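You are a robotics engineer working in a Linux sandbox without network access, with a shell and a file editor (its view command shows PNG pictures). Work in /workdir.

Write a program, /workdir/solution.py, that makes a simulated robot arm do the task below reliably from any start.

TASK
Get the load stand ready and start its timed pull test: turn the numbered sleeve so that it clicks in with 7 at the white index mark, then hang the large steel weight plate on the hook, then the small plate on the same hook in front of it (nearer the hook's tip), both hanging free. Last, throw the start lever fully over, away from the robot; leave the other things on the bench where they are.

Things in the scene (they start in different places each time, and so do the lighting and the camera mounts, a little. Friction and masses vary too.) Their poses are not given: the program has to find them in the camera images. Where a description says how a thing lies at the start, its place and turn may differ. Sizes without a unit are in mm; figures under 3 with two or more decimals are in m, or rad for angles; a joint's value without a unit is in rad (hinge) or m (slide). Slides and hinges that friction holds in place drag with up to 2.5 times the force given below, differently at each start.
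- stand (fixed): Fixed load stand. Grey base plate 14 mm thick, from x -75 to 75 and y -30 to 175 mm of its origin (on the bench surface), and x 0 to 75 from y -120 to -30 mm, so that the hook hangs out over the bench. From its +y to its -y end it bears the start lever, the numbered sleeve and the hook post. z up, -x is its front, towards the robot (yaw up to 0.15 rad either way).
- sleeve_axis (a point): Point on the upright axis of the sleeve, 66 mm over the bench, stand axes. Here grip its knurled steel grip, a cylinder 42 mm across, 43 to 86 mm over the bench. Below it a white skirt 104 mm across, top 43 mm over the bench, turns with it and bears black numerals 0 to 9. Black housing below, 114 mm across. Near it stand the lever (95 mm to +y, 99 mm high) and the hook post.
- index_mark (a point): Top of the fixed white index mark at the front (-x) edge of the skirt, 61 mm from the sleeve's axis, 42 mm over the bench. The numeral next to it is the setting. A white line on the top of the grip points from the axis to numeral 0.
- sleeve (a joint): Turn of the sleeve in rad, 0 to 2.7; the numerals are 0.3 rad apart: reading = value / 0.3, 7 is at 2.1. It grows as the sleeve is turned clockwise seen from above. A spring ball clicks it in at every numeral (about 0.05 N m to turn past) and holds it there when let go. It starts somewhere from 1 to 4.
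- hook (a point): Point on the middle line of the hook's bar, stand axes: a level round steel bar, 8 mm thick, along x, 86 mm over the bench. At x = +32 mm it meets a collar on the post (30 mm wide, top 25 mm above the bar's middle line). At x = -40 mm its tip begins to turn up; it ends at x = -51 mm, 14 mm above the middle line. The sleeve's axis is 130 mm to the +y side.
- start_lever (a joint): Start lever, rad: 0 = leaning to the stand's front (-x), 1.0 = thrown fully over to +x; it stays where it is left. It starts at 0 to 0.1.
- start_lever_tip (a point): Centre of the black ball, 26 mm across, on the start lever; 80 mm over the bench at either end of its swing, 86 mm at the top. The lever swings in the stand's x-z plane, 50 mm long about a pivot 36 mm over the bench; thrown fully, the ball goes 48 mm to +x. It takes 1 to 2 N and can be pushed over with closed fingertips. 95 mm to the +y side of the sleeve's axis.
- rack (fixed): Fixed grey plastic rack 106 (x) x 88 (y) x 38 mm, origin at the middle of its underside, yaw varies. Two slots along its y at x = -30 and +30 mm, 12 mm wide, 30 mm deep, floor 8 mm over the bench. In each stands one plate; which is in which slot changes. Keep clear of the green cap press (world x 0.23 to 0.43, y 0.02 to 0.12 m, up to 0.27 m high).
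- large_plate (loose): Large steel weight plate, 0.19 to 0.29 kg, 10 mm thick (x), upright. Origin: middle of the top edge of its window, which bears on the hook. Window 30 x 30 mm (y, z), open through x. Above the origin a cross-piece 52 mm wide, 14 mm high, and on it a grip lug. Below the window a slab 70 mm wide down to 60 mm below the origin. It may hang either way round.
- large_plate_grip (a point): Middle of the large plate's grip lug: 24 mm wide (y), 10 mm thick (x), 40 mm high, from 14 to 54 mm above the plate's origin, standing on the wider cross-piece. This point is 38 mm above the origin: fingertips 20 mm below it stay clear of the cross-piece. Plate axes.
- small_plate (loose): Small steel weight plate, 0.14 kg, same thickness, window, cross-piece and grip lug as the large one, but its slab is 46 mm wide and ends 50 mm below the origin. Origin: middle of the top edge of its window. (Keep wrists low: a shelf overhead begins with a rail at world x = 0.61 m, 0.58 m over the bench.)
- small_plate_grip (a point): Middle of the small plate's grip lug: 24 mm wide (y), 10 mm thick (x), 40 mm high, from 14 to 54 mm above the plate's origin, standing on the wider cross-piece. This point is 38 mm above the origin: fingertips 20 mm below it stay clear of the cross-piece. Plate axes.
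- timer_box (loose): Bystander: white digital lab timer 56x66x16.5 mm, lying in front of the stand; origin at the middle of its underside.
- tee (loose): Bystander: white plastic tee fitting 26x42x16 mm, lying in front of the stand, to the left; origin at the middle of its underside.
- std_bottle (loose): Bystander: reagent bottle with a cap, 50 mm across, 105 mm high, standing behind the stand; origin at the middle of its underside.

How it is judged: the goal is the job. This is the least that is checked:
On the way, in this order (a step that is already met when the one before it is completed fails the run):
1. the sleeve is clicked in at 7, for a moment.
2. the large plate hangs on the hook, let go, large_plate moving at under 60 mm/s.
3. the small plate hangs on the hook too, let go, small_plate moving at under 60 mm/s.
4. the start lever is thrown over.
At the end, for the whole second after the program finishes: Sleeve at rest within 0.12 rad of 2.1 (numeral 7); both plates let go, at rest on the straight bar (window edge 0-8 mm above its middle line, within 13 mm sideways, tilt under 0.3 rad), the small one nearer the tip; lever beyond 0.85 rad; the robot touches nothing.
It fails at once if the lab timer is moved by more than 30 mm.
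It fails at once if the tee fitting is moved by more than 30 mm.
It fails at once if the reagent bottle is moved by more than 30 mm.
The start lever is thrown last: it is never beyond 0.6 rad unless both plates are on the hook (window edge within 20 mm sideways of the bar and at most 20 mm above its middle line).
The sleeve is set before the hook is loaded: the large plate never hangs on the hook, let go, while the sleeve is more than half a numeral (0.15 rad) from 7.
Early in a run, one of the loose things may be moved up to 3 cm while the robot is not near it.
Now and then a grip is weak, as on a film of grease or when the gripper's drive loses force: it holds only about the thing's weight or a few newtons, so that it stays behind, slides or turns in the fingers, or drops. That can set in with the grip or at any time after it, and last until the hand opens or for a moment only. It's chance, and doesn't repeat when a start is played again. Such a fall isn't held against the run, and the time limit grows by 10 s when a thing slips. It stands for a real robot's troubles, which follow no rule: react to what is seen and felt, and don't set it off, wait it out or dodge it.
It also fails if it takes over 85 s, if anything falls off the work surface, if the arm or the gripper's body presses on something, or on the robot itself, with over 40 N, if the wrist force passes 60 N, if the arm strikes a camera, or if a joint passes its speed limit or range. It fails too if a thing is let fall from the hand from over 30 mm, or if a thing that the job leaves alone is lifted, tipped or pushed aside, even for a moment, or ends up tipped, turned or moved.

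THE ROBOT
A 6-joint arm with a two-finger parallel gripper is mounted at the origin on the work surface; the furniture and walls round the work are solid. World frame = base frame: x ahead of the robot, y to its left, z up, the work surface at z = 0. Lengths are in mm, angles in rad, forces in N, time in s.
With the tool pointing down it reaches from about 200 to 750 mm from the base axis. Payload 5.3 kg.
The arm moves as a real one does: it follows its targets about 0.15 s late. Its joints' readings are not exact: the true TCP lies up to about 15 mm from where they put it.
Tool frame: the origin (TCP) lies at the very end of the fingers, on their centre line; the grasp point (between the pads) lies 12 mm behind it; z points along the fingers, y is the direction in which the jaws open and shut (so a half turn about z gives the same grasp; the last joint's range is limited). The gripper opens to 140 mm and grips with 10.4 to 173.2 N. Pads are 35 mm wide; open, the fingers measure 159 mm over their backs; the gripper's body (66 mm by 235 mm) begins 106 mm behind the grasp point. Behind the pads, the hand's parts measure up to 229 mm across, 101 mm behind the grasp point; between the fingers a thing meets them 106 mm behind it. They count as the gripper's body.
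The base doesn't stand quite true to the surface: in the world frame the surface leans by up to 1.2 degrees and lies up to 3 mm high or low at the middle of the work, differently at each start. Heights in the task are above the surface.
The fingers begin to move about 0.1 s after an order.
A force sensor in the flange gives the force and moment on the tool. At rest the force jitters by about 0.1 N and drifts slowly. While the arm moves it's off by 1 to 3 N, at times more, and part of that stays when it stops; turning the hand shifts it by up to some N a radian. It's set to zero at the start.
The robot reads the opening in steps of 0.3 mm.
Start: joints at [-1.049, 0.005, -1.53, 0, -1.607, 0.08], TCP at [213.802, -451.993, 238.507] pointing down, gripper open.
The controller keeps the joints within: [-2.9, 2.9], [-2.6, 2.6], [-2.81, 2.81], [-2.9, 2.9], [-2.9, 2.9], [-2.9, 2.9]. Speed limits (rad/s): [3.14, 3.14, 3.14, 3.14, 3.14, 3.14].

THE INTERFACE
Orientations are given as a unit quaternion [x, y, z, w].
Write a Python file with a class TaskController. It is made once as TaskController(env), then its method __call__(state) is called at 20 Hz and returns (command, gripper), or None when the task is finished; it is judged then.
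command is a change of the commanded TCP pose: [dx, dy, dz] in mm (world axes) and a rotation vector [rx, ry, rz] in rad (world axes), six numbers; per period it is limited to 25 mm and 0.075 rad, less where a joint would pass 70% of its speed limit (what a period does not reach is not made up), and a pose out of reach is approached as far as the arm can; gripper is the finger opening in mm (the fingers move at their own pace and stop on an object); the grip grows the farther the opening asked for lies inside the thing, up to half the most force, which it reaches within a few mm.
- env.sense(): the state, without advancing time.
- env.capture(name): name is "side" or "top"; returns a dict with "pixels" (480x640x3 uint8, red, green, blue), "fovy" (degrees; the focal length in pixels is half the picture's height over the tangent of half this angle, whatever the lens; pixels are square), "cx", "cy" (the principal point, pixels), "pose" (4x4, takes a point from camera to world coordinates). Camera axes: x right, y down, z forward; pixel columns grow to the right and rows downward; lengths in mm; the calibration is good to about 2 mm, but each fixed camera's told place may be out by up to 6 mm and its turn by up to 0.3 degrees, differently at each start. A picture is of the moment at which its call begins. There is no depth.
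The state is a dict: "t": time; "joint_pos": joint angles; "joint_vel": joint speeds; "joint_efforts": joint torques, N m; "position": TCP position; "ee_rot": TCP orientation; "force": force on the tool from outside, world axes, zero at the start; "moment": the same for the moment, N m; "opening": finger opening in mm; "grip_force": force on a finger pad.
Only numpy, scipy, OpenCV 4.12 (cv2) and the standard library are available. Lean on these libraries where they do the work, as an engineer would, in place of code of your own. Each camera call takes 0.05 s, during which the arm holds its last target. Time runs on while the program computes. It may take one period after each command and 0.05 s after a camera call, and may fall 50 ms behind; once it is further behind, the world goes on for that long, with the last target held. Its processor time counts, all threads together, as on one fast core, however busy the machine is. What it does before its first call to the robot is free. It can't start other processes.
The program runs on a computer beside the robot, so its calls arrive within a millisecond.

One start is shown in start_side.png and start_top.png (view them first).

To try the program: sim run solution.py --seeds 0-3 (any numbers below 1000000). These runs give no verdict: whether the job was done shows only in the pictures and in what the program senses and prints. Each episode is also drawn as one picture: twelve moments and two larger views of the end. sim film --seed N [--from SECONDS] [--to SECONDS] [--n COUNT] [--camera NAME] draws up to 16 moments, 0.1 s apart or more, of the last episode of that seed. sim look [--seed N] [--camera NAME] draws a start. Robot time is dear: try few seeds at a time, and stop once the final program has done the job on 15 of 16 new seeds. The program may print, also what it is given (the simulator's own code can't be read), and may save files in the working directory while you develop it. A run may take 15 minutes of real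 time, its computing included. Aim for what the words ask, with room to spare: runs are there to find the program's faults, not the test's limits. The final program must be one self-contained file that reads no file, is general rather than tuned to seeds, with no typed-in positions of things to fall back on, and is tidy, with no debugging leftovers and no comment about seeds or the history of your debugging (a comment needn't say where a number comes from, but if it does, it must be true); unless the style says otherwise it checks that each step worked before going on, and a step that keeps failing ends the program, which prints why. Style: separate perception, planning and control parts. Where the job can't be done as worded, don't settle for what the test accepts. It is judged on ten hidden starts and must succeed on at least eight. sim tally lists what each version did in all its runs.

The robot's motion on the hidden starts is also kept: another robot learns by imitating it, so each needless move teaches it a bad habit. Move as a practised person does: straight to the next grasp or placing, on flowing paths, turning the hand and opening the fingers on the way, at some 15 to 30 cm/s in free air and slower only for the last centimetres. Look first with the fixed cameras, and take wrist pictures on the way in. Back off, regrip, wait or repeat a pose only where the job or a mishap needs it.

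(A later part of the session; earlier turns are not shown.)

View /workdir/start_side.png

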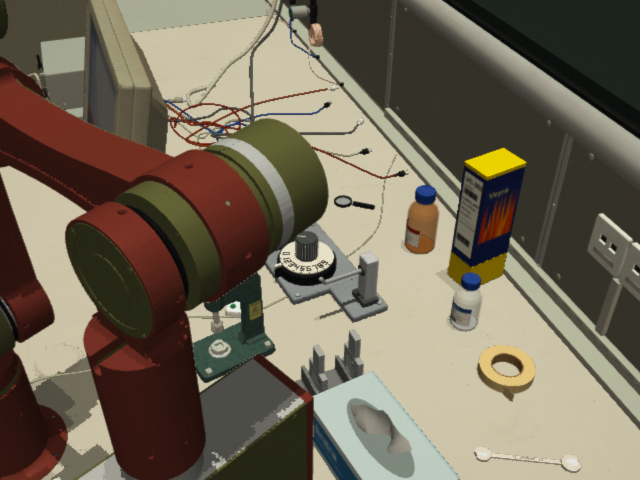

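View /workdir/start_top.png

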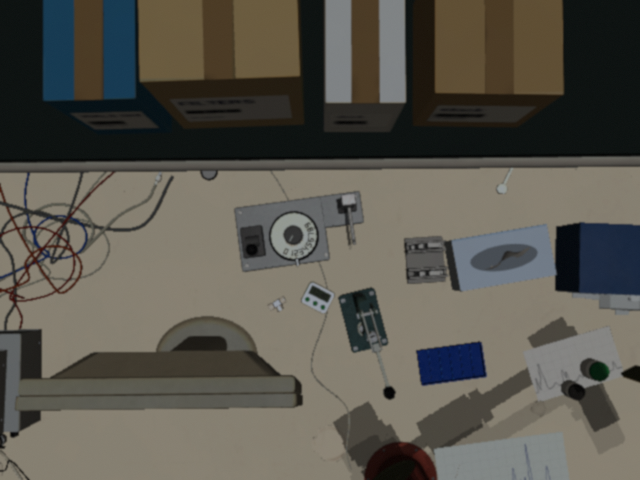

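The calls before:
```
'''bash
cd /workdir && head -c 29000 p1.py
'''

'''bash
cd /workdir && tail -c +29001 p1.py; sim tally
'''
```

```text
from functools import partial

import cv2
import numpy as np
from scipy.interpolate import BSpline
from scipy.ndimage import maximum_filter
from scipy.optimize import least_squares
from scipy.spatial.transform import Rotation

cv2.setNumThreads(1)

# ----------------------------------------------------------------------------------------------
# Geometry
# ----------------------------------------------------------------------------------------------

def pose(position=(0, 0, 0), turn=(0, 0, 0)):
    """4x4 transform from a position and a rotation vector."""
    T = np.eye(4)
    T[:3, :3] = cv2.Rodrigues(np.asarray(turn, float))[0]
    T[:3, 3] = position
    return T


def moved(offset):
    """4x4 transform from six numbers: position and rotation vector."""
    return pose(offset[:3], offset[3:])


def offset_of(T):
    """The six numbers of a transform."""
    return np.r_[T[:3, 3], Rotation.from_matrix(T[:3, :3]).as_rotvec()]


def inverse(T):
    out = np.eye(4)
    out[:3, :3] = T[:3, :3].T
    out[:3, 3] = -T[:3, :3].T @ T[:3, 3]
    return out


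def apply(T, points):
    return np.asarray(points, float) @ T[:3, :3].T + T[:3, 3]


def unit(v):
    return v / np.maximum(np.linalg.norm(v, axis=-1, keepdims=True), 1e-9)


def lattice(*axes):
    return np.stack(np.meshgrid(*axes), -1).reshape(-1, 3)


class Solid:
    """A box, or a cylinder along its own z, given by its frame and half sizes."""

    def __init__(self, frame, half, is_round=False):
        self.frame, self.half, self.is_round = frame, np.asarray(half, float), is_round
        self.into = inverse(frame)

    def placed(self, T):
        return Solid(T @ self.frame, self.half, self.is_round)

    def distance(self, points):
        """Signed distance of points from the surface."""
        p = np.abs(apply(self.into, points))
        if self.is_round:
            gap = np.stack([np.hypot(p[..., 0], p[..., 1]), p[..., 2]], -1) - self.half[1:]
        else:
            gap = p - self.half
        return np.linalg.norm(np.maximum(gap, 0), axis=-1) + np.minimum(gap.max(-1), 0)

    def corners(self):
        return apply(self.frame, self.half * (2 * np.indices((2, 2, 2)).reshape(3, -1).T - 1))

    def swollen(self, points, by):
        """Where points of the solid go when it grows on all sides."""
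        return apply(self.frame, apply(self.into, points) * (1 + by / self.half))

    def hides(self, eye, points):
        """Which points lie behind the solid, seen from the eye."""
        origin = apply(self.into, eye)
        ray = apply(self.into, points) - origin + 1e-9
        half = self.half - 0.1
        a, b = (-half - origin) / ray, (half - origin) / ray
        enter, leave = np.minimum(a, b).max(1), np.maximum(a, b).min(1)
        if self.is_round:
            square = (ray[:, :2] ** 2).sum(1)
            middle = -ray[:, :2] @ origin[:2] / square
            reach = np.sqrt(np.maximum(middle ** 2 - (origin[:2] @ origin[:2] - half[0] ** 2) / square, 0))
            enter, leave = np.maximum(enter, middle - reach), np.minimum(leave, middle + reach)
        return (enter < leave) & (enter < 1)

    def edges(self, spacing):
        """Points along the sharp edges, and the edges' directions there."""
        points, along = [], []
        if self.is_round:
            angle = np.linspace(0, 2 * np.pi, int(2 * np.pi * self.half[0] / spacing) + 1, endpoint=False)
            c, s = np.cos(angle), np.sin(angle)
            for end in (-1, 1):
                points.append(np.c_[c, s, np.full_like(c, end)] * self.half)
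                along.append(np.c_[-s, c, 0 * c])
        else:
            for axis in range(3):
                steps = self.steps(axis, spacing)
                for corner in ((0, -1, -1), (0, -1, 1), (0, 1, -1), (0, 1, 1)):
                    points.append(np.roll(corner, axis) * self.half + steps * np.eye(3)[axis])
                    along.append(np.tile(np.eye(3)[axis], (len(steps), 1)))
        return apply(self.frame, np.vstack(points)), np.vstack(along) @ self.frame[:3, :3].T

    def flanks(self, eye, spacing):
        """Points along the two outline lines of a cylinder's side, and their direction."""
        towards = apply(self.into, eye)
        side = unit(np.array([-towards[1], towards[0], 0])) * self.half[0]
        line = self.steps(2, spacing) * [0, 0, 1]
        points = apply(self.frame, np.vstack([line + side, line - side]))
        return points, np.tile(self.frame[:3, 2], (len(points), 1))

    def steps(self, axis, spacing):
        count = max(1, int(2 * self.half[axis] / spacing))
        return ((2 * np.arange(count)[:, None] + 1) / count - 1) * self.half[axis]


def box(x, y, z):
    """Box from its ranges along the three axes."""
    ranges = np.sort(np.array([x, y, z], float))
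    return Solid(pose(ranges.mean(1)), np.ptp(ranges, axis=1) / 2)


def rod(start, end, radius):
    """Cylinder from the middles of its two ends."""
    start, end = np.asarray(start, float), np.asarray(end, float)
    axis = unit(end - start)
    tip = unit(np.cross([0, 0, 1], axis)) * np.arccos(axis[2])
    return Solid(pose((start + end) / 2, tip), (radius, radius, np.linalg.norm(end - start) / 2), True)


class Shape:
    """A rigid thing made of solids, with sample points on its outer edges and on further lines."""

    def __init__(self, solids, spacing, lines=(), plain=()):
        self.solids, self.spacing = list(solids) + list(plain), spacing
        points, along = [], []
        for solid in solids:
            p, d = solid.edges(spacing)
            free = np.ones(len(p), bool)
            beside = solid.swollen(p, 0.6)
            for other in solids:
                if other is not solid:
                    free &= (other.distance(p) > 0.3) | (other.distance(beside) < -0.3)
            points.append(p[free])
            along.append(d[free])
        for start, end in np.array(lines, float):
            count = int(np.linalg.norm(end - start) / spacing * 1.5)
            points.append(start + (np.arange(count)[:, None] + 0.5) / count * (end - start))
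            along.append(np.tile(unit(end - start), (count, 1)))
        self.points, self.along = np.vstack(points), np.vstack(along)

    def placed(self, T):
        return [solid.placed(T) for solid in self.solids]

    def footprint(self, T):
        """Points (own axes) inside the thing, and just round it, a little above the bench when it is at T."""
        span = np.arange(-200, 201, 3.0)
        points = apply(inverse(T), lattice(span + T[0, 3], span + T[1, 3], [5]))
        gap = np.min([solid.distance(points) for solid in self.solids], 0)
        parts = points[gap < -2], points[(gap > 4) & (gap < 9)]
        return [part[np.linspace(0, len(part) - 1, 70).astype(int)] for part in parts]

    def outline(self, T, eye, screens=()):
        """Edge points and directions (own axes) visible from the eye when the thing is at T."""
        own_eye = apply(inverse(T), eye)
        parts = [(self.points, self.along)]
        parts += [s.flanks(own_eye, self.spacing) for s in self.solids if s.is_round]
        points, along = (np.vstack(part) for part in zip(*parts))
        for solid in self.solids:
            seen = ~solid.hides(own_eye, points)
            points, along = points[seen], along[seen]
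        for solid in screens:
            seen = ~solid.hides(eye, apply(T, points))
            points, along = points[seen], along[seen]
        return points, along


JOINT_AXES = np.array([[0, 0, 1], [0, 1, 0], [0, -1, 0], [0, 0, 1], [0, -1, 0], [0, 0, 1]], float)
JOINT_PLACES = np.array([[0, 0, 0], [0, 14.8, 252.1], [0, 0, 397.5], [0, 0, 496.6], [0, -54.8, 0], [0, 0, 0]])
WRIST_TO_TCP = 428.9


def arm_frames(joints):
    """Frames of the six links and of the TCP."""
    frames = [np.eye(4)]
    for place, axis, angle in zip(JOINT_PLACES, JOINT_AXES, joints):
        frames.append(frames[-1] @ pose(place, axis * angle))
    return frames[1:] + [frames[-1] @ pose((0, 0, WRIST_TO_TCP), (0, 0, np.pi))]


def arm_solids(joints):
    links = arm_frames(joints)
    return [rod((0, 0, 0), (0, 0, 400), 70).placed(links[1]),
            rod((0, 0, -90), (0, 0, 250), 55).placed(links[2]),
            rod((0, 0, -250), (0, 0, 0), 42).placed(links[3]),
            rod((0, -75, 0), (0, 95, 0), 45).placed(links[3]),
            rod((0, 0, 0), (0, 0, 180), 38).placed(links[4])]


def hand_shape(opening):
    """The gripper's body, the seams of its end caps, and its tapering fingers with their pads."""
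    lines, fingers = [], []
    for side in (-1, 1):
        pad, back, root, seam = side * (opening / 2 + np.array([0, 9, 14, 109.6 - opening / 2]))
        fingers.append(box((-17.7, 17.7), (pad, back), (-118, 0)))
        lines += [((-17.7, y, z), (17.7, y, z)) for y, z in ((pad, 0), (back, 0), (pad, -64))]
        lines.append(((-32.7, seam, -247.8), (32.7, seam, -247.8)))
        for x in (-17.7, 17.7):
            lines += [((x, pad, 0), (x, pad, -64)), ((x, back, 0), (x, root, -100))]
    return Shape([box((-32.7, 32.7), (-117.2, 117.2), (-247.8, -126.1))], 6.0, lines, fingers)


def plate_shape(width, depth):
    x, trim = (-4.6, 4.6), 0.8      # its rounded edges look a little inside their nominal places
    frame, slab = 26 - trim, width / 2 - trim
    return Shape([box(x, (-12, 12), (14 - trim, 54 - trim)), box(x, (-frame, frame), (0, 14 - trim)),
                  box(x, (15, frame), (-30, 0)), box(x, (-frame, -15), (-30, 0)),
                  box(x, (-slab, slab), (trim - depth, -30))], spacing=2.2)


SLEEVE_AT = np.array([-10.0, 45.0, 0.0])          # stand axes
HOOK_AT = np.array([0.0, -85.0, 86.0])
LEVER_PIVOT = np.array([-10.0, 140.0, 36.0])
UP = np.array([0.0, 0.0, 1.0])

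# Sizes as the cameras see them: rounded edges look a little off their nominal places.
STAND = Shape([box((-75.3, 74.8), (-30.5, 174.8), (2.6, 15.2)), box((0, 74.8), (-120.4, -30.5), (2.6, 15.2)),
               rod(SLEEVE_AT + 15.2 * UP, SLEEVE_AT + 15.5 * UP, 57),
               rod(SLEEVE_AT + 42.7 * UP, SLEEVE_AT + 43 * UP, 52),
               rod(SLEEVE_AT + 43 * UP, SLEEVE_AT + 86.8 * UP, 21),
               rod(HOOK_AT + (-40, 0, 0), HOOK_AT + (32, 0, 0), 4),
               rod(HOOK_AT + (-40, 0, 0), HOOK_AT + (-51, 0, 14), 4),
               box((35.8, 59.5), (-99.2, -70.3), (25.2, 110.5)), box((29, 64.5), (-107, -62.8), (15.2, 25.2)),
               box((-45.3, 24.7), (114, 164.8), (15.2, 40))],
              spacing=4.0, plain=[rod(SLEEVE_AT + 15.2 * UP, SLEEVE_AT + 39 * UP, 57)])
RACK = Shape([box((-53, 53), (-44, 44), (0, 8))]
             + [box((slot + side * 6, slot + side * 11), (-44, 44), (8, 38)) for slot in (-30, 30) for side in (-1, 1)],
             spacing=3.0)
RACK_BOUNDS = box((-53, 53), (-44, 44), (0, 122))     # with the plates in it
SLOTS, SLOT_FLOOR = (-30.0, 30.0), 8.0
SLOT_PLAY = {"large": 5, "small": 17}
IN_SLOT_SPREAD = [0.7, 2.0, 0.1, 0, 0.015, 0.01]
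ON_HOOK_SPREAD = [2.5, 1.2, 0.3, 0.05, 0.03, 0.05]
BALL_RADIUS = 13.0
ROLL_PER_MM = {"large": 0.07, "small": 0.16}   # of a plate hung off its middle
LUG_HOLD = np.array([0.0, 0.0, 20.0])      # fingertips in plate axes
REST_HEIGHT = 4.0                          # of a hanging plate's origin over the bar's middle line
PLATE_DEPTH = {"large": 60.0, "small": 50.0}
PLATES = {"large": plate_shape(70, 60), "small": plate_shape(46, 50)}

LOADED_RACK = Shape(RACK.solids + [solid.placed(pose((slot, 0, 63))) for slot in SLOTS
                                   for solid in PLATES["small"].solids[:2]], spacing=3.0)


class Picture:
    """One camera picture, with the arm's readings of the same moment."""

    def __init__(self, name, shot, state):
        self.name, self.told_pose, self.state = name, np.array(shot["pose"], float), state
        self.pixels = shot["pixels"].astype(np.float32)
        self.focal = self.pixels.shape[0] / 2 / np.tan(np.radians(shot["fovy"]) / 2)
        self.centre = np.array([shot["cx"], shot["cy"]])

    def project(self, points):
        """Pixel positions of points given in camera axes."""
        return self.centre + self.focal * points[..., :2] / points[..., 2:]

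    def sample(self, uv):
        uv = uv.astype(np.float32)
        return cv2.remap(self.pixels, uv[..., 0], uv[..., 1], cv2.INTER_LINEAR, borderMode=cv2.BORDER_REPLICATE)

    def edge_lines(self, T, points, along):
        """Pixel positions and normals of edge points, and the normal shift per small motion of T."""
        p = apply(T, points)
        uv = self.project(p)
        tangent = unit(self.project(apply(T, points + along)) - uv)
        normal = tangent[:, ::-1] * [-1, 1]
        pull = np.c_[normal * self.focal, -(normal * (uv - self.centre)).sum(1)] / p[:, 2:] @ T[:3, :3]
        return uv, normal, np.c_[pull, np.cross(points, pull)]

    def point_slopes(self, T, point):
        """Pixel shift of one point per small motion of T."""
        p = apply(T, point)
        pull = np.c_[np.eye(2) * self.focal, self.centre - self.project(p)] / p[2] @ T[:3, :3]
        return np.c_[pull, np.cross(point, pull)]

    def broadside(self, T, points, along):
        """Which edge points lie in the picture, on edges that are not seen end-on."""
        uv = self.project(apply(T, points))
        length = np.linalg.norm(self.project(apply(T, points + along)) - uv, axis=1)
        inside = ((uv > 4) & (uv < np.array(self.pixels.shape[1::-1]) - 5)).all(1)
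        return inside & (length > 0.35 * self.focal / T[2, 3])

    def patch(self, corner, size):
        return cv2.getRectSubPix(self.pixels, tuple(map(int, size)), tuple(corner + (size - 1) / 2))

    def off_colour(self, corner, size):
        """How far (0 to 1) each pixel of a window differs from the commonest colour there, the bench's."""
        patch = np.log(self.patch(corner, size) + 10)
        gap = patch - np.median(patch[::3, ::3].reshape(-1, 3), 0)
        shade = gap.mean(2, keepdims=True)
        square = np.square((gap - shade) / 0.05).sum(2) + np.square(shade[..., 0] / 0.2)
        return square / (square + 1)

    def edge_maps(self, corner, size):
        """Edge strength (0 to 1) in a window of the picture, for each of eight normal directions."""
        patch = np.log(cv2.GaussianBlur(self.patch(corner, size), (0, 0), 0.7) + 25)
        gx, gy = cv2.Sobel(patch, -1, 1, 0, scale=1 / 8), cv2.Sobel(patch, -1, 0, 1, scale=1 / 8)
        mean = np.full((1, 3), 1 / 3, np.float32)
        xx, xy, yy = (cv2.transform(product, mean) for product in (gx * gx, gx * gy, gy * gy))
        total = xx + yy + 0.025 ** 2
        a, b = (xx - yy) / total, 2 * xy / total
        return [np.maximum(a * float(np.cos(k * np.pi / 4)) + b * float(np.sin(k * np.pi / 4)), -0.3) for k in range(8)]

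    def on_edges(self, poses, points, along):
        """For each pose (camera axes), how squarely an outline lies on edges of the picture (-1 to 1)."""
        turns, places = poses[:, :3, :3].transpose(0, 2, 1), poses[:, None, :3, 3]
        uv = self.project(points @ turns + places)
        normal = unit(self.project((points + along) @ turns + places) - uv)[..., ::-1] * [-1, 1]
        a, b, c, d = (self.sample(uv + step * normal) for step in (-1.5, -0.75, 0.75, 1.5))
        inner, outer = np.linalg.norm(c - b, axis=2), np.linalg.norm(b - a, axis=2) + np.linalg.norm(d - c, axis=2)
        return ((inner - outer) / (inner + outer + 0.03 * ((b + c).sum(2) / 6 + 25))).mean(1)

    def nearest_edges(self, uv, normal, reach):
        """Distance along each normal to the likeliest edge within reach, and that edge's strength."""
        steps = np.arange(-reach - 1, reach + 1.01, 0.5)
        line = uv[:, None] + steps[:, None] * normal[:, None]
        tangent = (normal[:, ::-1] * [-1, 1])[:, None]
        colour = (self.sample(line - tangent) + self.sample(line) + self.sample(line + tangent)) / 3
        slope = np.linalg.norm(colour[:, 2:] - colour[:, :-2], axis=2)
        left, middle, right = slope[:, :-2], slope[:, 1:-1], slope[:, 2:]
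        contrast = (middle / (colour[:, 2:-2].sum(2) / 3 + 25)) ** 2
        strength = contrast / (contrast + 0.05 ** 2) * ((middle >= left) & (middle > right))
        best = (strength * np.exp(-0.5 * (steps[2:-2] / reach) ** 2)).argmax(1)
        pick = np.arange(len(uv)), best
        fine = 0.25 * (right - left)[pick] / np.maximum((2 * middle - left - right)[pick], 1e-6)
        return steps[2:-2][best] + np.clip(fine, -0.25, 0.25), strength[pick]


def shifts_within(reach):
    return np.stack(np.meshgrid(np.arange(-reach[0], reach[0] + 1), np.arange(-reach[1], reach[1] + 1)), -1)


def shift_scores(maps, corner, uv, reach):
    """Mean of a map (or of one map per point) at some pixels, for every shift of them up to reach."""
    width, height = 2 * reach + 1
    score = np.zeros((height, width), np.float32)
    maps = maps if isinstance(maps, list) else [maps] * len(uv)
    for values, (u, v) in zip(maps, np.round(uv - corner - reach).astype(int)):
        score += values[v:v + height, u:u + width]
    return score / len(uv)


def edge_scores(maps, corner, uv, normal, reach):
    """How well an outline matches the edge maps, for every shift of it up to reach."""
    kinds = np.round(np.arctan2(normal[:, 1], normal[:, 0]) * 8 / np.pi).astype(int) % 8
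    return shift_scores([maps[kind] for kind in kinds], corner, uv, reach)


def window(uv, reach):
    corner = np.floor(uv.min(0)) - reach - 1
    return corner, np.ceil(uv.max(0)) + reach + 2 - corner


class Fit:
    """Result of matching an outline: pose offset, its information matrix, share of edges found."""

    def __init__(self, offset, information, quality):
        self.offset, self.information, self.quality = offset, information, quality


def fit_outline(picture, T, points, along, spread):
    """Match edge points of a thing expected at T (camera axes), with pose covariance spread."""
    uv, normal, slopes = picture.edge_lines(T, points, along)
    middle = points.mean(0)
    to_pixels = picture.point_slopes(T, middle)
    scatter = to_pixels @ spread @ to_pixels.T + np.eye(2)
    reach = np.clip(np.ceil(3.5 * np.sqrt(np.diag(scatter))), 3, 30).astype(int)
    corner, size = window(uv, reach)
    thin = slice(None, None, len(uv) // 250 + 1)
    score = edge_scores(picture.edge_maps(corner, size), corner, uv[thin], normal[thin], reach)
    shifts = shifts_within(reach)
    score = score - 0.006 * ((shifts @ np.linalg.inv(scatter)) * shifts).sum(-1)
    shift = shifts.reshape(-1, 2)[score.argmax()]
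    offset = spread @ to_pixels.T @ np.linalg.solve(scatter - 0.9 * np.eye(2), shift)
    prior = np.linalg.inv(spread)
    for reach, width in ((3, 1.5), (2.5, 1.0), (2, 0.7), (2, 0.6)):
        uv, normal, slopes = picture.edge_lines(T @ moved(offset), points, along)
        gap, strength = picture.nearest_edges(uv, normal, reach)
        step = np.zeros(6)
        for _ in range(3):
            weight = strength / (1 + ((gap - slopes @ step) / width) ** 2) ** 2
            information = slopes.T * weight @ slopes / EDGE_NOISE ** 2
            step = np.linalg.solve(information + prior, slopes.T @ (weight * gap) / EDGE_NOISE ** 2 - prior @ offset)
        offset = offset + step
    return Fit(offset, information, float(weight.mean()))


EDGE_NOISE = 1.0
FEWEST_POINTS = 30
SHELF = box((610, 1000), (-900, 1200), (580, 615))
WORK_MIDDLE = np.array([550.0, 100.0, 0.0])
PICTURE_NOISE = np.diag([0.4, 0.4, 0.4, 0.002, 0.002, 0.002]) ** 2


class Scene:
    """Kalman filter over all that is uncertain: camera mounts, joint offsets, the bench's lean and
    the poses of the things.  Each outline matched in a picture is one measurement."""

    SPREADS = {"top": [3.5] * 3 + [0.003] * 3, "side": [3.5] * 3 + [0.003] * 3, "joints": [0.007] * 6,
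               "bench": [2, 0.012, 0.012], "stand": [0] * 6, "rack": [0] * 6, "large": [0] * 6, "small": [0] * 6}
    SHAPES = {"stand": STAND, "rack": RACK, **PLATES}

    def __init__(self):
        ends = np.cumsum([len(s) for s in self.SPREADS.values()])
        self.part = {name: slice(end - len(s), end) for (name, s), end in zip(self.SPREADS.items(), ends)}
        self.x = np.zeros(ends[-1])
        self.cov = np.diag(np.concatenate(list(self.SPREADS.values())) ** 2)
        self.mounts = {}

    def copy(self):
        other = Scene()
        other.x, other.cov, other.mounts = self.x.copy(), self.cov.copy(), dict(self.mounts)
        return other

    def put(self, name, parent, T, spread):
        """Start a thing afresh at T in its parent's axes, with these spreads in its own axes."""
        part = self.part[name]
        self.mounts[name] = parent, T
        self.x[part] = self.cov[part] = self.cov[:, part] = 0
        self.cov[part, part] = np.diag(np.square(spread))

    def frame(self, name, joints=None, x=None):
        """Pose of a thing in the world."""
        x = self.x if x is None else x
        if name == "hand":
            return arm_frames(joints + x[self.part["joints"]])[-1]
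        if name == "bench":
            height, roll, pitch = x[self.part["bench"]]
            return pose(WORK_MIDDLE + height * UP, (roll, pitch, 0)) @ pose(-WORK_MIDDLE)
        parent, T = self.mounts[name]
        return self.frame(parent, joints, x) @ T @ moved(x[self.part[name]])

    def mounted(self, name):
        """Pose of a thing in its parent's axes."""
        return self.mounts[name][1] @ moved(self.x[self.part[name]])

    def relative(self, name, to, joints=None):
        return inverse(self.frame(to, joints)) @ self.frame(name, joints)

    def on_bench(self, name, joints=None):
        return self.relative(name, "bench", joints)

    def camera(self, picture, x=None):
        x = self.x if x is None else x
        return picture.told_pose @ moved(x[self.part[picture.name]])

    def seen_pose(self, name, picture, x=None):
        """Pose of a thing in a picture's camera axes."""
        return inverse(self.camera(picture, x)) @ self.frame(name, picture.state["joint_pos"], x)

    def shape(self, name, state):
        return hand_shape(state["opening"]) if name == "hand" else self.SHAPES[name]

    def screens(self, name, state):
        """All known solids, other than the thing's own, that may hide it."""
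        joints = state["joint_pos"]
        solids = arm_solids(joints + self.x[self.part["joints"]]) + [SHELF.placed(self.frame("bench"))]
        for other in ["hand", *self.mounts]:
            if other != name:
                solids += self.shape(other, state).placed(self.frame(other, joints))
        return solids

    def slopes(self, function):
        """Small motion of a pose, in its own axes, per change of each unknown."""
        back = inverse(function(self.x))
        slopes = np.zeros((6, len(self.x)))
        for i in np.flatnonzero(np.diag(self.cov)):
            x = self.x.copy()
            x[i] += 1e-5
            D = back @ function(x)
            slopes[:, i] = np.array([*D[:3, 3], D[2, 1], D[0, 2], D[1, 0]]) / 1e-5
        return slopes

    def in_view(self, name, picture):
        """A thing's pose in camera axes, and the points of its outline that the picture should show."""
        T, camera = self.seen_pose(name, picture), self.camera(picture)
        points, along = self.shape(name, picture.state).outline(
            camera @ T, camera[:3, 3], self.screens(name, picture.state))
        usable = picture.broadside(T, points, along)
        return T, points[usable], along[usable]

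    def observe(self, name, picture, least=0.3):
        """Match a thing's outline in a picture and, if enough of it is found, learn from that.
        Returns the share of the visible outline found, or None if too little of it is in view."""
        T, points, along = self.in_view(name, picture)
        if len(points) < FEWEST_POINTS:
            return None
        slopes = self.slopes(lambda x: self.seen_pose(name, picture, x))
        spread = slopes @ self.cov @ slopes.T + PICTURE_NOISE
        fit = fit_outline(picture, T, points, along, spread)
        if fit.quality >= least:
            gain = self.cov @ slopes.T
            self.x = self.x + gain @ np.linalg.solve(spread, fit.offset)
            self.cov = self.cov - gain @ np.linalg.solve(np.eye(6) + fit.information @ spread, fit.information) @ gain.T
        return fit.quality

    def feel(self, function, axis, noise):
        """Learn from a touch: the position of the pose function(x) is zero along an axis."""
        T = function(self.x)
        slope = T[axis, :3] @ self.slopes(function)[:3]
        gain = self.cov @ slope / (slope @ self.cov @ slope + noise ** 2)
        self.x = self.x - gain * T[axis, 3]
        self.cov = self.cov - np.outer(gain, slope @ self.cov)

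    def feel_knob(self, joints):
        """The sleeve's axis is midway between the closed pads."""
        knob = pose(SLEEVE_AT + 71 * UP)
        self.feel(lambda x: inverse(self.frame("hand", joints, x)) @ self.frame("stand", x=x) @ knob, 1, 0.12)



def search_bench(scene, picture, shape, poses, reach, taken=()):
    """Slide a thing, in each of some poses (bench axes), over a picture from above by up to reach (mm),
    but not onto the taken solids.  Its edges must match, and its footprint must stand out from the
    bare bench round it.  Returns the best score and pose."""
    to_camera = inverse(scene.camera(picture)) @ scene.frame("bench")
    eye = inverse(to_camera)[:3, 3]
    inside, around = shape.footprint(poses[0])
    outlines, prints = [], []
    for T in poses:
        points, along = shape.outline(T, eye)
        keep = np.flatnonzero(np.abs(along @ T[2, :3]) < 0.9)
        keep = keep[::len(keep) // 150 + 1]
        outlines.append(picture.edge_lines(to_camera @ T, points[keep], along[keep])[:2])
        prints.append([picture.project(apply(to_camera @ T, part)) for part in (inside, around)])
    middle = poses[0][:3, 3]
    pixels_per_mm = picture.point_slopes(to_camera, middle)[:, :2]
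    reach = np.ceil(np.abs(pixels_per_mm) @ reach).astype(int)
    corner, size = window(np.vstack([uv for uv, _ in outlines] + [uv for _, uv in prints]), reach)
    maps, filled = picture.edge_maps(corner, size), picture.off_colour(corner, size)
    scores = np.array([edge_scores(maps, corner, *outline, reach)
                       + 0.5 * (shift_scores(filled, corner, full, reach) - shift_scores(filled, corner, bare, reach))
                       for outline, (full, bare) in zip(outlines, prints)])
    shifts = shifts_within(reach) @ np.linalg.inv(pixels_per_mm).T @ np.eye(2, 3)
    for solid in taken:
        scores[:, solid.distance(middle + shifts) < 20] = 0
    best, row, column = np.unravel_index(scores.argmax(), scores.shape)
    return scores.max(), pose(shifts[row, column]) @ poses[best]


def find_fixture(scene, picture, shape, most_yaw, taken):
    """Search the whole work area for the stand or the rack."""
    poses = [pose(WORK_MIDDLE, yaw * UP) for yaw in np.arange(-most_yaw, most_yaw + 0.01, 0.05)]
    return search_bench(scene, picture, shape, poses, np.array([170, 320]), taken)


def in_slot(name, slot, slide=0.0):
    return pose((slot, slide, SLOT_FLOOR + PLATE_DEPTH[name]))


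def survey_rack(scene, pictures):
    """Match the rack and both plates together in several pictures, to tell which plate stands in
    which slot, and where.  Returns by how much the chosen order beats the other one."""
    rack = scene.on_bench("rack")
    turns = np.linspace(-0.09, 0.09, 7)
    grid = np.stack(np.meshgrid(np.arange(-12.0, 13), np.arange(-30.0, 31), indexing="ij"), -1)
    parts = {"rack": (RACK, np.eye(4))}
    parts.update({(name, slot): (PLATES[name], in_slot(name, slot)) for name in PLATES for slot in SLOTS})
    scores = {key: np.zeros((len(turns), *grid.shape[:2]), np.float32) for key in parts}
    reach = np.array([26, 26])
    for picture in pictures:
        to_camera = inverse(scene.camera(picture)) @ scene.frame("bench")
        eye = scene.camera(picture)[:3, 3]
        screens = scene.screens(None, picture.state)
        corner, size = window(picture.project(apply(to_camera @ rack, RACK_BOUNDS.corners())), reach + 6)
        maps = picture.edge_maps(corner, size)
        for key, (shape, place) in parts.items():
            points, along = shape.outline(scene.frame("rack") @ place, eye, screens)
            keep = np.flatnonzero(picture.broadside(to_camera @ rack @ place, points, along))
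            share, keep = min(1.0, len(keep) / 60), keep[::len(keep) // 120 + 1]
            for i, turn in enumerate(turns if len(keep) else []):
                T = to_camera @ rack @ pose(turn=turn * UP) @ place
                uv, normal, _ = picture.edge_lines(T, points[keep], along[keep])
                at = (grid @ picture.point_slopes(T, np.zeros(3))[:, :2].T + reach).astype(np.float32)
                score = edge_scores(maps, corner, uv, normal, reach)
                scores[key][i] += share * cv2.remap(score, at[..., 0], at[..., 1], cv2.INTER_LINEAR)
    orders = []
    for slots in (SLOTS, SLOTS[::-1]):
        tota
```

```text
l = scores["rack"] - (np.abs(grid[..., 1]) > 12)
        for name, slot in zip(PLATES, slots):
            total = total + maximum_filter(scores[name, slot], (1, 1, 2 * SLOT_PLAY[name] + 1))
        orders.append((total.max(), np.unravel_index(total.argmax(), total.shape), slots))
    (second, _, _), (first, (i, row, column), slots) = sorted(orders, key=lambda order: order[0])
    scene.put("rack", "bench", rack @ pose(turn=turns[i] * UP) @ pose((*grid[row, column], 0)), [1, 1.5, 0, 0, 0, 0.02])
    for name, slot in zip(PLATES, slots):
        play = SLOT_PLAY[name]
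        slide = scores[name, slot][i, row, column - play:column + play + 1].argmax() - play
        scene.put(name, "rack", in_slot(name, slot, slide), IN_SLOT_SPREAD)
    return first - second


SEGMENTS = {"a": (-1, 0, 1, 0), "b": (1, 0, 1, 1), "c": (1, 1, 1, 2), "d": (-1, 2, 1, 2),
            "e": (-1, 1, -1, 2), "f": (-1, 0, -1, 1), "g": (-1, 1, 1, 1)}
NUMERALS = ["abcdef", "bc", "abged", "abgcd", "fgbc", "afgcd", "afgedc", "abc", "abcdefg", "abcdfg"]
NUMERAL_STEP = 0.3
DIAL_RADII = np.arange(29.0, 48.1, 1.0)
DIAL_ANGLES = np.arange(360) * 2 * np.pi / 360


def dial_pattern():
    """Ink of the seven-segment numerals over radius and angle (anticlockwise from numeral 0)."""
    radius, angle = np.meshgrid(DIAL_RADII, DIAL_ANGLES, indexing="ij")
    ink = np.zeros(radius.shape)
    for value, numeral in enumerate(NUMERALS):
        across, out = radius * np.sin(angle - value * NUMERAL_STEP), radius * np.cos(angle - value * NUMERAL_STEP)
        for segment in numeral:
            x0, y0, x1, y1 = np.array(SEGMENTS[segment]) * [3.3, 6, 3.3, 6] + [0, 32.5, 0, 32.5]
            gap = np.hypot(across - np.clip(across, *sorted((x0, x1))), out - np.clip(out, y0, y1))
            ink = np.maximum(ink, np.exp(-0.5 * (gap / 1.7) ** 2))
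    return ink

DIAL = dial_pattern()


def read_sleeve(scene, picture):
    """Turn of the sleeve (rad) read from its numerals, or None if they can't be made out."""
    radius, angle = np.meshgrid(DIAL_RADII, DIAL_ANGLES, indexing="ij")
    points = SLEEVE_AT + np.stack([-radius * np.cos(angle), -radius * np.sin(angle), np.full_like(radius, 44.0)], -1)
    grey = picture.sample(picture.project(apply(scene.seen_pose("stand", picture), points))).mean(2)
    sparse = apply(scene.frame("stand"), points[::3, ::3])
    seen = np.ones(sparse.shape[:2], bool)
    for solid in scene.screens(None, picture.state):
        seen &= ~solid.hides(scene.camera(picture)[:3, 3], sparse.reshape(-1, 3)).reshape(seen.shape)
    seen = cv2.resize(cv2.erode(seen.astype(np.uint8), np.ones((3, 3))), grey.shape[::-1]) > 0
    if seen.mean() < 0.2:
        return None
    paper = cv2.morphologyEx(grey, cv2.MORPH_CLOSE, np.ones((17, 1)))
    ink = np.minimum(1 - grey / (paper + 1), 0.35)[seen]
    turns = np.arange(-9, 165)
    patterns = np.array([np.roll(DIAL, -turn, axis=1)[seen] for turn in turns])
    match = patterns @ (ink - ink.mean()) / (patterns.std(1) * ink.std() * len(ink) + 1e-6)
    best = match.argmax()
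    rival = match[np.abs(turns - turns[best]) > 10].max()
    if match[best] < 0.4 or match[best] - rival < 0.06:
        return None
    return turns[best] * DIAL_ANGLES[1]


def read_lever(scene, picture):
    """Angle of the start lever (rad), from where its black ball shows."""
    T = scene.seen_pose("stand", picture)
    angles = np.arange(0, 1.01, 0.05)
    balls = apply(T, LEVER_PIVOT + 50 * np.c_[np.sin(angles - 0.5), 0 * angles, np.cos(angles - 0.5)])
    round_about = np.arange(32) * np.pi / 16
    normal = np.c_[np.cos(round_about), np.sin(round_about)]
    rims = picture.project(balls)[:, None] + normal * BALL_RADIUS * picture.focal / balls[:, None, 2:]
    cores = 0.3 * rims.mean(1, keepdims=True) + 0.7 * rims
    reach = np.zeros(2, int)
    corner, size = window(rims.reshape(-1, 2), reach + 3)
    maps = picture.edge_maps(corner, size)
    outline = np.array([edge_scores(maps, corner, rim, normal, reach).max() for rim in rims])
    return angles[(outline - 0.5 * np.log(picture.sample(cores).mean((1, 2)) + 25)).argmax()]


def changes_of(*ranges, about=(0, 0, 0)):
    """Small poses for all combinations of shifts along, and turns about, the three axes."""
    offsets = np.stack(np.meshgrid(*ranges, indexing="ij"), -1).reshape(-1, 6).astype(float)
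    T = np.tile(np.eye(4), (len(offsets), 1, 1))
    T[:, :3, :3] = Rotation.from_rotvec(offsets[:, 3:]).as_matrix()
    T[:, :3, 3] = offsets[:, :3] + about - T[:, :3, :3] @ np.asarray(about, float)
    return T


def match_plate(scene, name, pictures, parent, T, changes):
    """Scores of a plate at T (in its parent's axes) changed in various ways; None if it is hidden."""
    trial = scene.copy()
    trial.put(name, parent, T, np.zeros(6))
    total, weight = 0.0, 0.0
    for picture in pictures:
        seen_pose, points, along = trial.in_view(name, picture)
        if len(points) >= FEWEST_POINTS:
            thin = slice(None, None, len(points) // 160 + 1)
            total = total + len(points) * picture.on_edges(seen_pose @ changes, points[thin], along[thin])
            weight += len(points)
    return total / weight if weight else None


def find_held(scene, name, picture, gripped, swings=(0,)):
    """Pose of a held plate in hand axes if it has plainly moved from where it is thought to be."""
    play = np.arange(-2, 2.1, 0.5) if len(swings) == 1 else np.arange(-6, 6.1, 1.0)
    changes = changes_of(play, [0], -np.arange(0, 33, 2), [0], swings, [0], about=(0, 0, -20))
    scores = match_plate(scene, name, [picture], "hand", gripped, changes)
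    if scores is None:
        return None
    gaps = gripped @ changes - scene.mounted(name)
    same = (np.linalg.norm(gaps[:, :3, 3], axis=1) < 3) & (np.abs(gaps[:, 0, 2]) < 0.02)
    print("  held", offset_of(changes[scores.argmax()]), round(scores.max(), 2), round(scores[same].max(), 2))
    if scores.max() > max(scores[same].max() + 0.04, 0.05):
        return gripped @ changes[scores.argmax()]
    return None


def find_hung(scene, name, pictures, along, reach):
    """Score and pose (stand axes) of a plate on the hook within reach of a place on the bar."""
    T = pose(HOOK_AT + (along, 0, REST_HEIGHT))
    changes = changes_of(np.arange(-reach, reach + 0.1, 1.0), [0], [0], np.arange(-0.48, 0.49, 0.04), [0], [0])
    changes[:, 1, 3] = -(REST_HEIGHT + 1 / ROLL_PER_MM[name]) * changes[:, 2, 1] * 0.6
    scores = match_plate(scene, name, pictures, "stand", T, changes)
    return (None, T) if scores is None else (scores.max(), T @ changes[scores.argmax()])


def find_in_slot(scene, name, pictures, slot):
    """Score and pose (rack axes) of a plate standing in a slot."""
    T, play = in_slot(name, slot), SLOT_PLAY[name]
    changes = changes_of([-1, 0, 1], np.arange(-play, play + 0.1), [0], [0], np.arange(-0.06, 0.061, 0.02), [0],
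                         about=(0, 0, 15 - PLATE_DEPTH[name]))
    scores = match_plate(scene, name, pictures, "rack", T, changes)
    return (None, T) if scores is None else (scores.max(), T @ changes[scores.argmax()])
version 1, grab.py: 2 runs, on seeds 0-1; peak wrist force 0 N, highest fall 0 mm, largest shift of a thing to be left alone 0 mm
version 2, grab.py: 10 runs, on seeds 2-11; peak wrist force 0 N, highest fall 0 mm, largest shift of a thing to be left alone 0 mm
version 3, ex1.py: 1 runs, on seeds 0; peak wrist force 2 N, highest fall 0 mm, largest shift of a thing to be left alone 0 mm
version 4, dev.py: 1 runs, on seeds 1; peak wrist force 21 N, highest fall 0 mm, largest shift of a thing to be left alone 0 mm
version 5, dev.py: 4 runs, on seeds 2,5,7,10; peak wrist force 27 N, highest fall 0 mm, largest shift of a thing to be left alone 0 mm
version 6, dev.py: 4 runs, on seeds 0,4,9-10; peak wrist force 21 N, highest fall 1 mm, largest shift of a thing to be left alone 0 mm
version 7, dev.py: 8 runs, on seeds 12-19; peak wrist force 60 N, highest fall 0 mm, largest shift of a thing to be left alone 0 mm
The program as it stands hasn't run.
```

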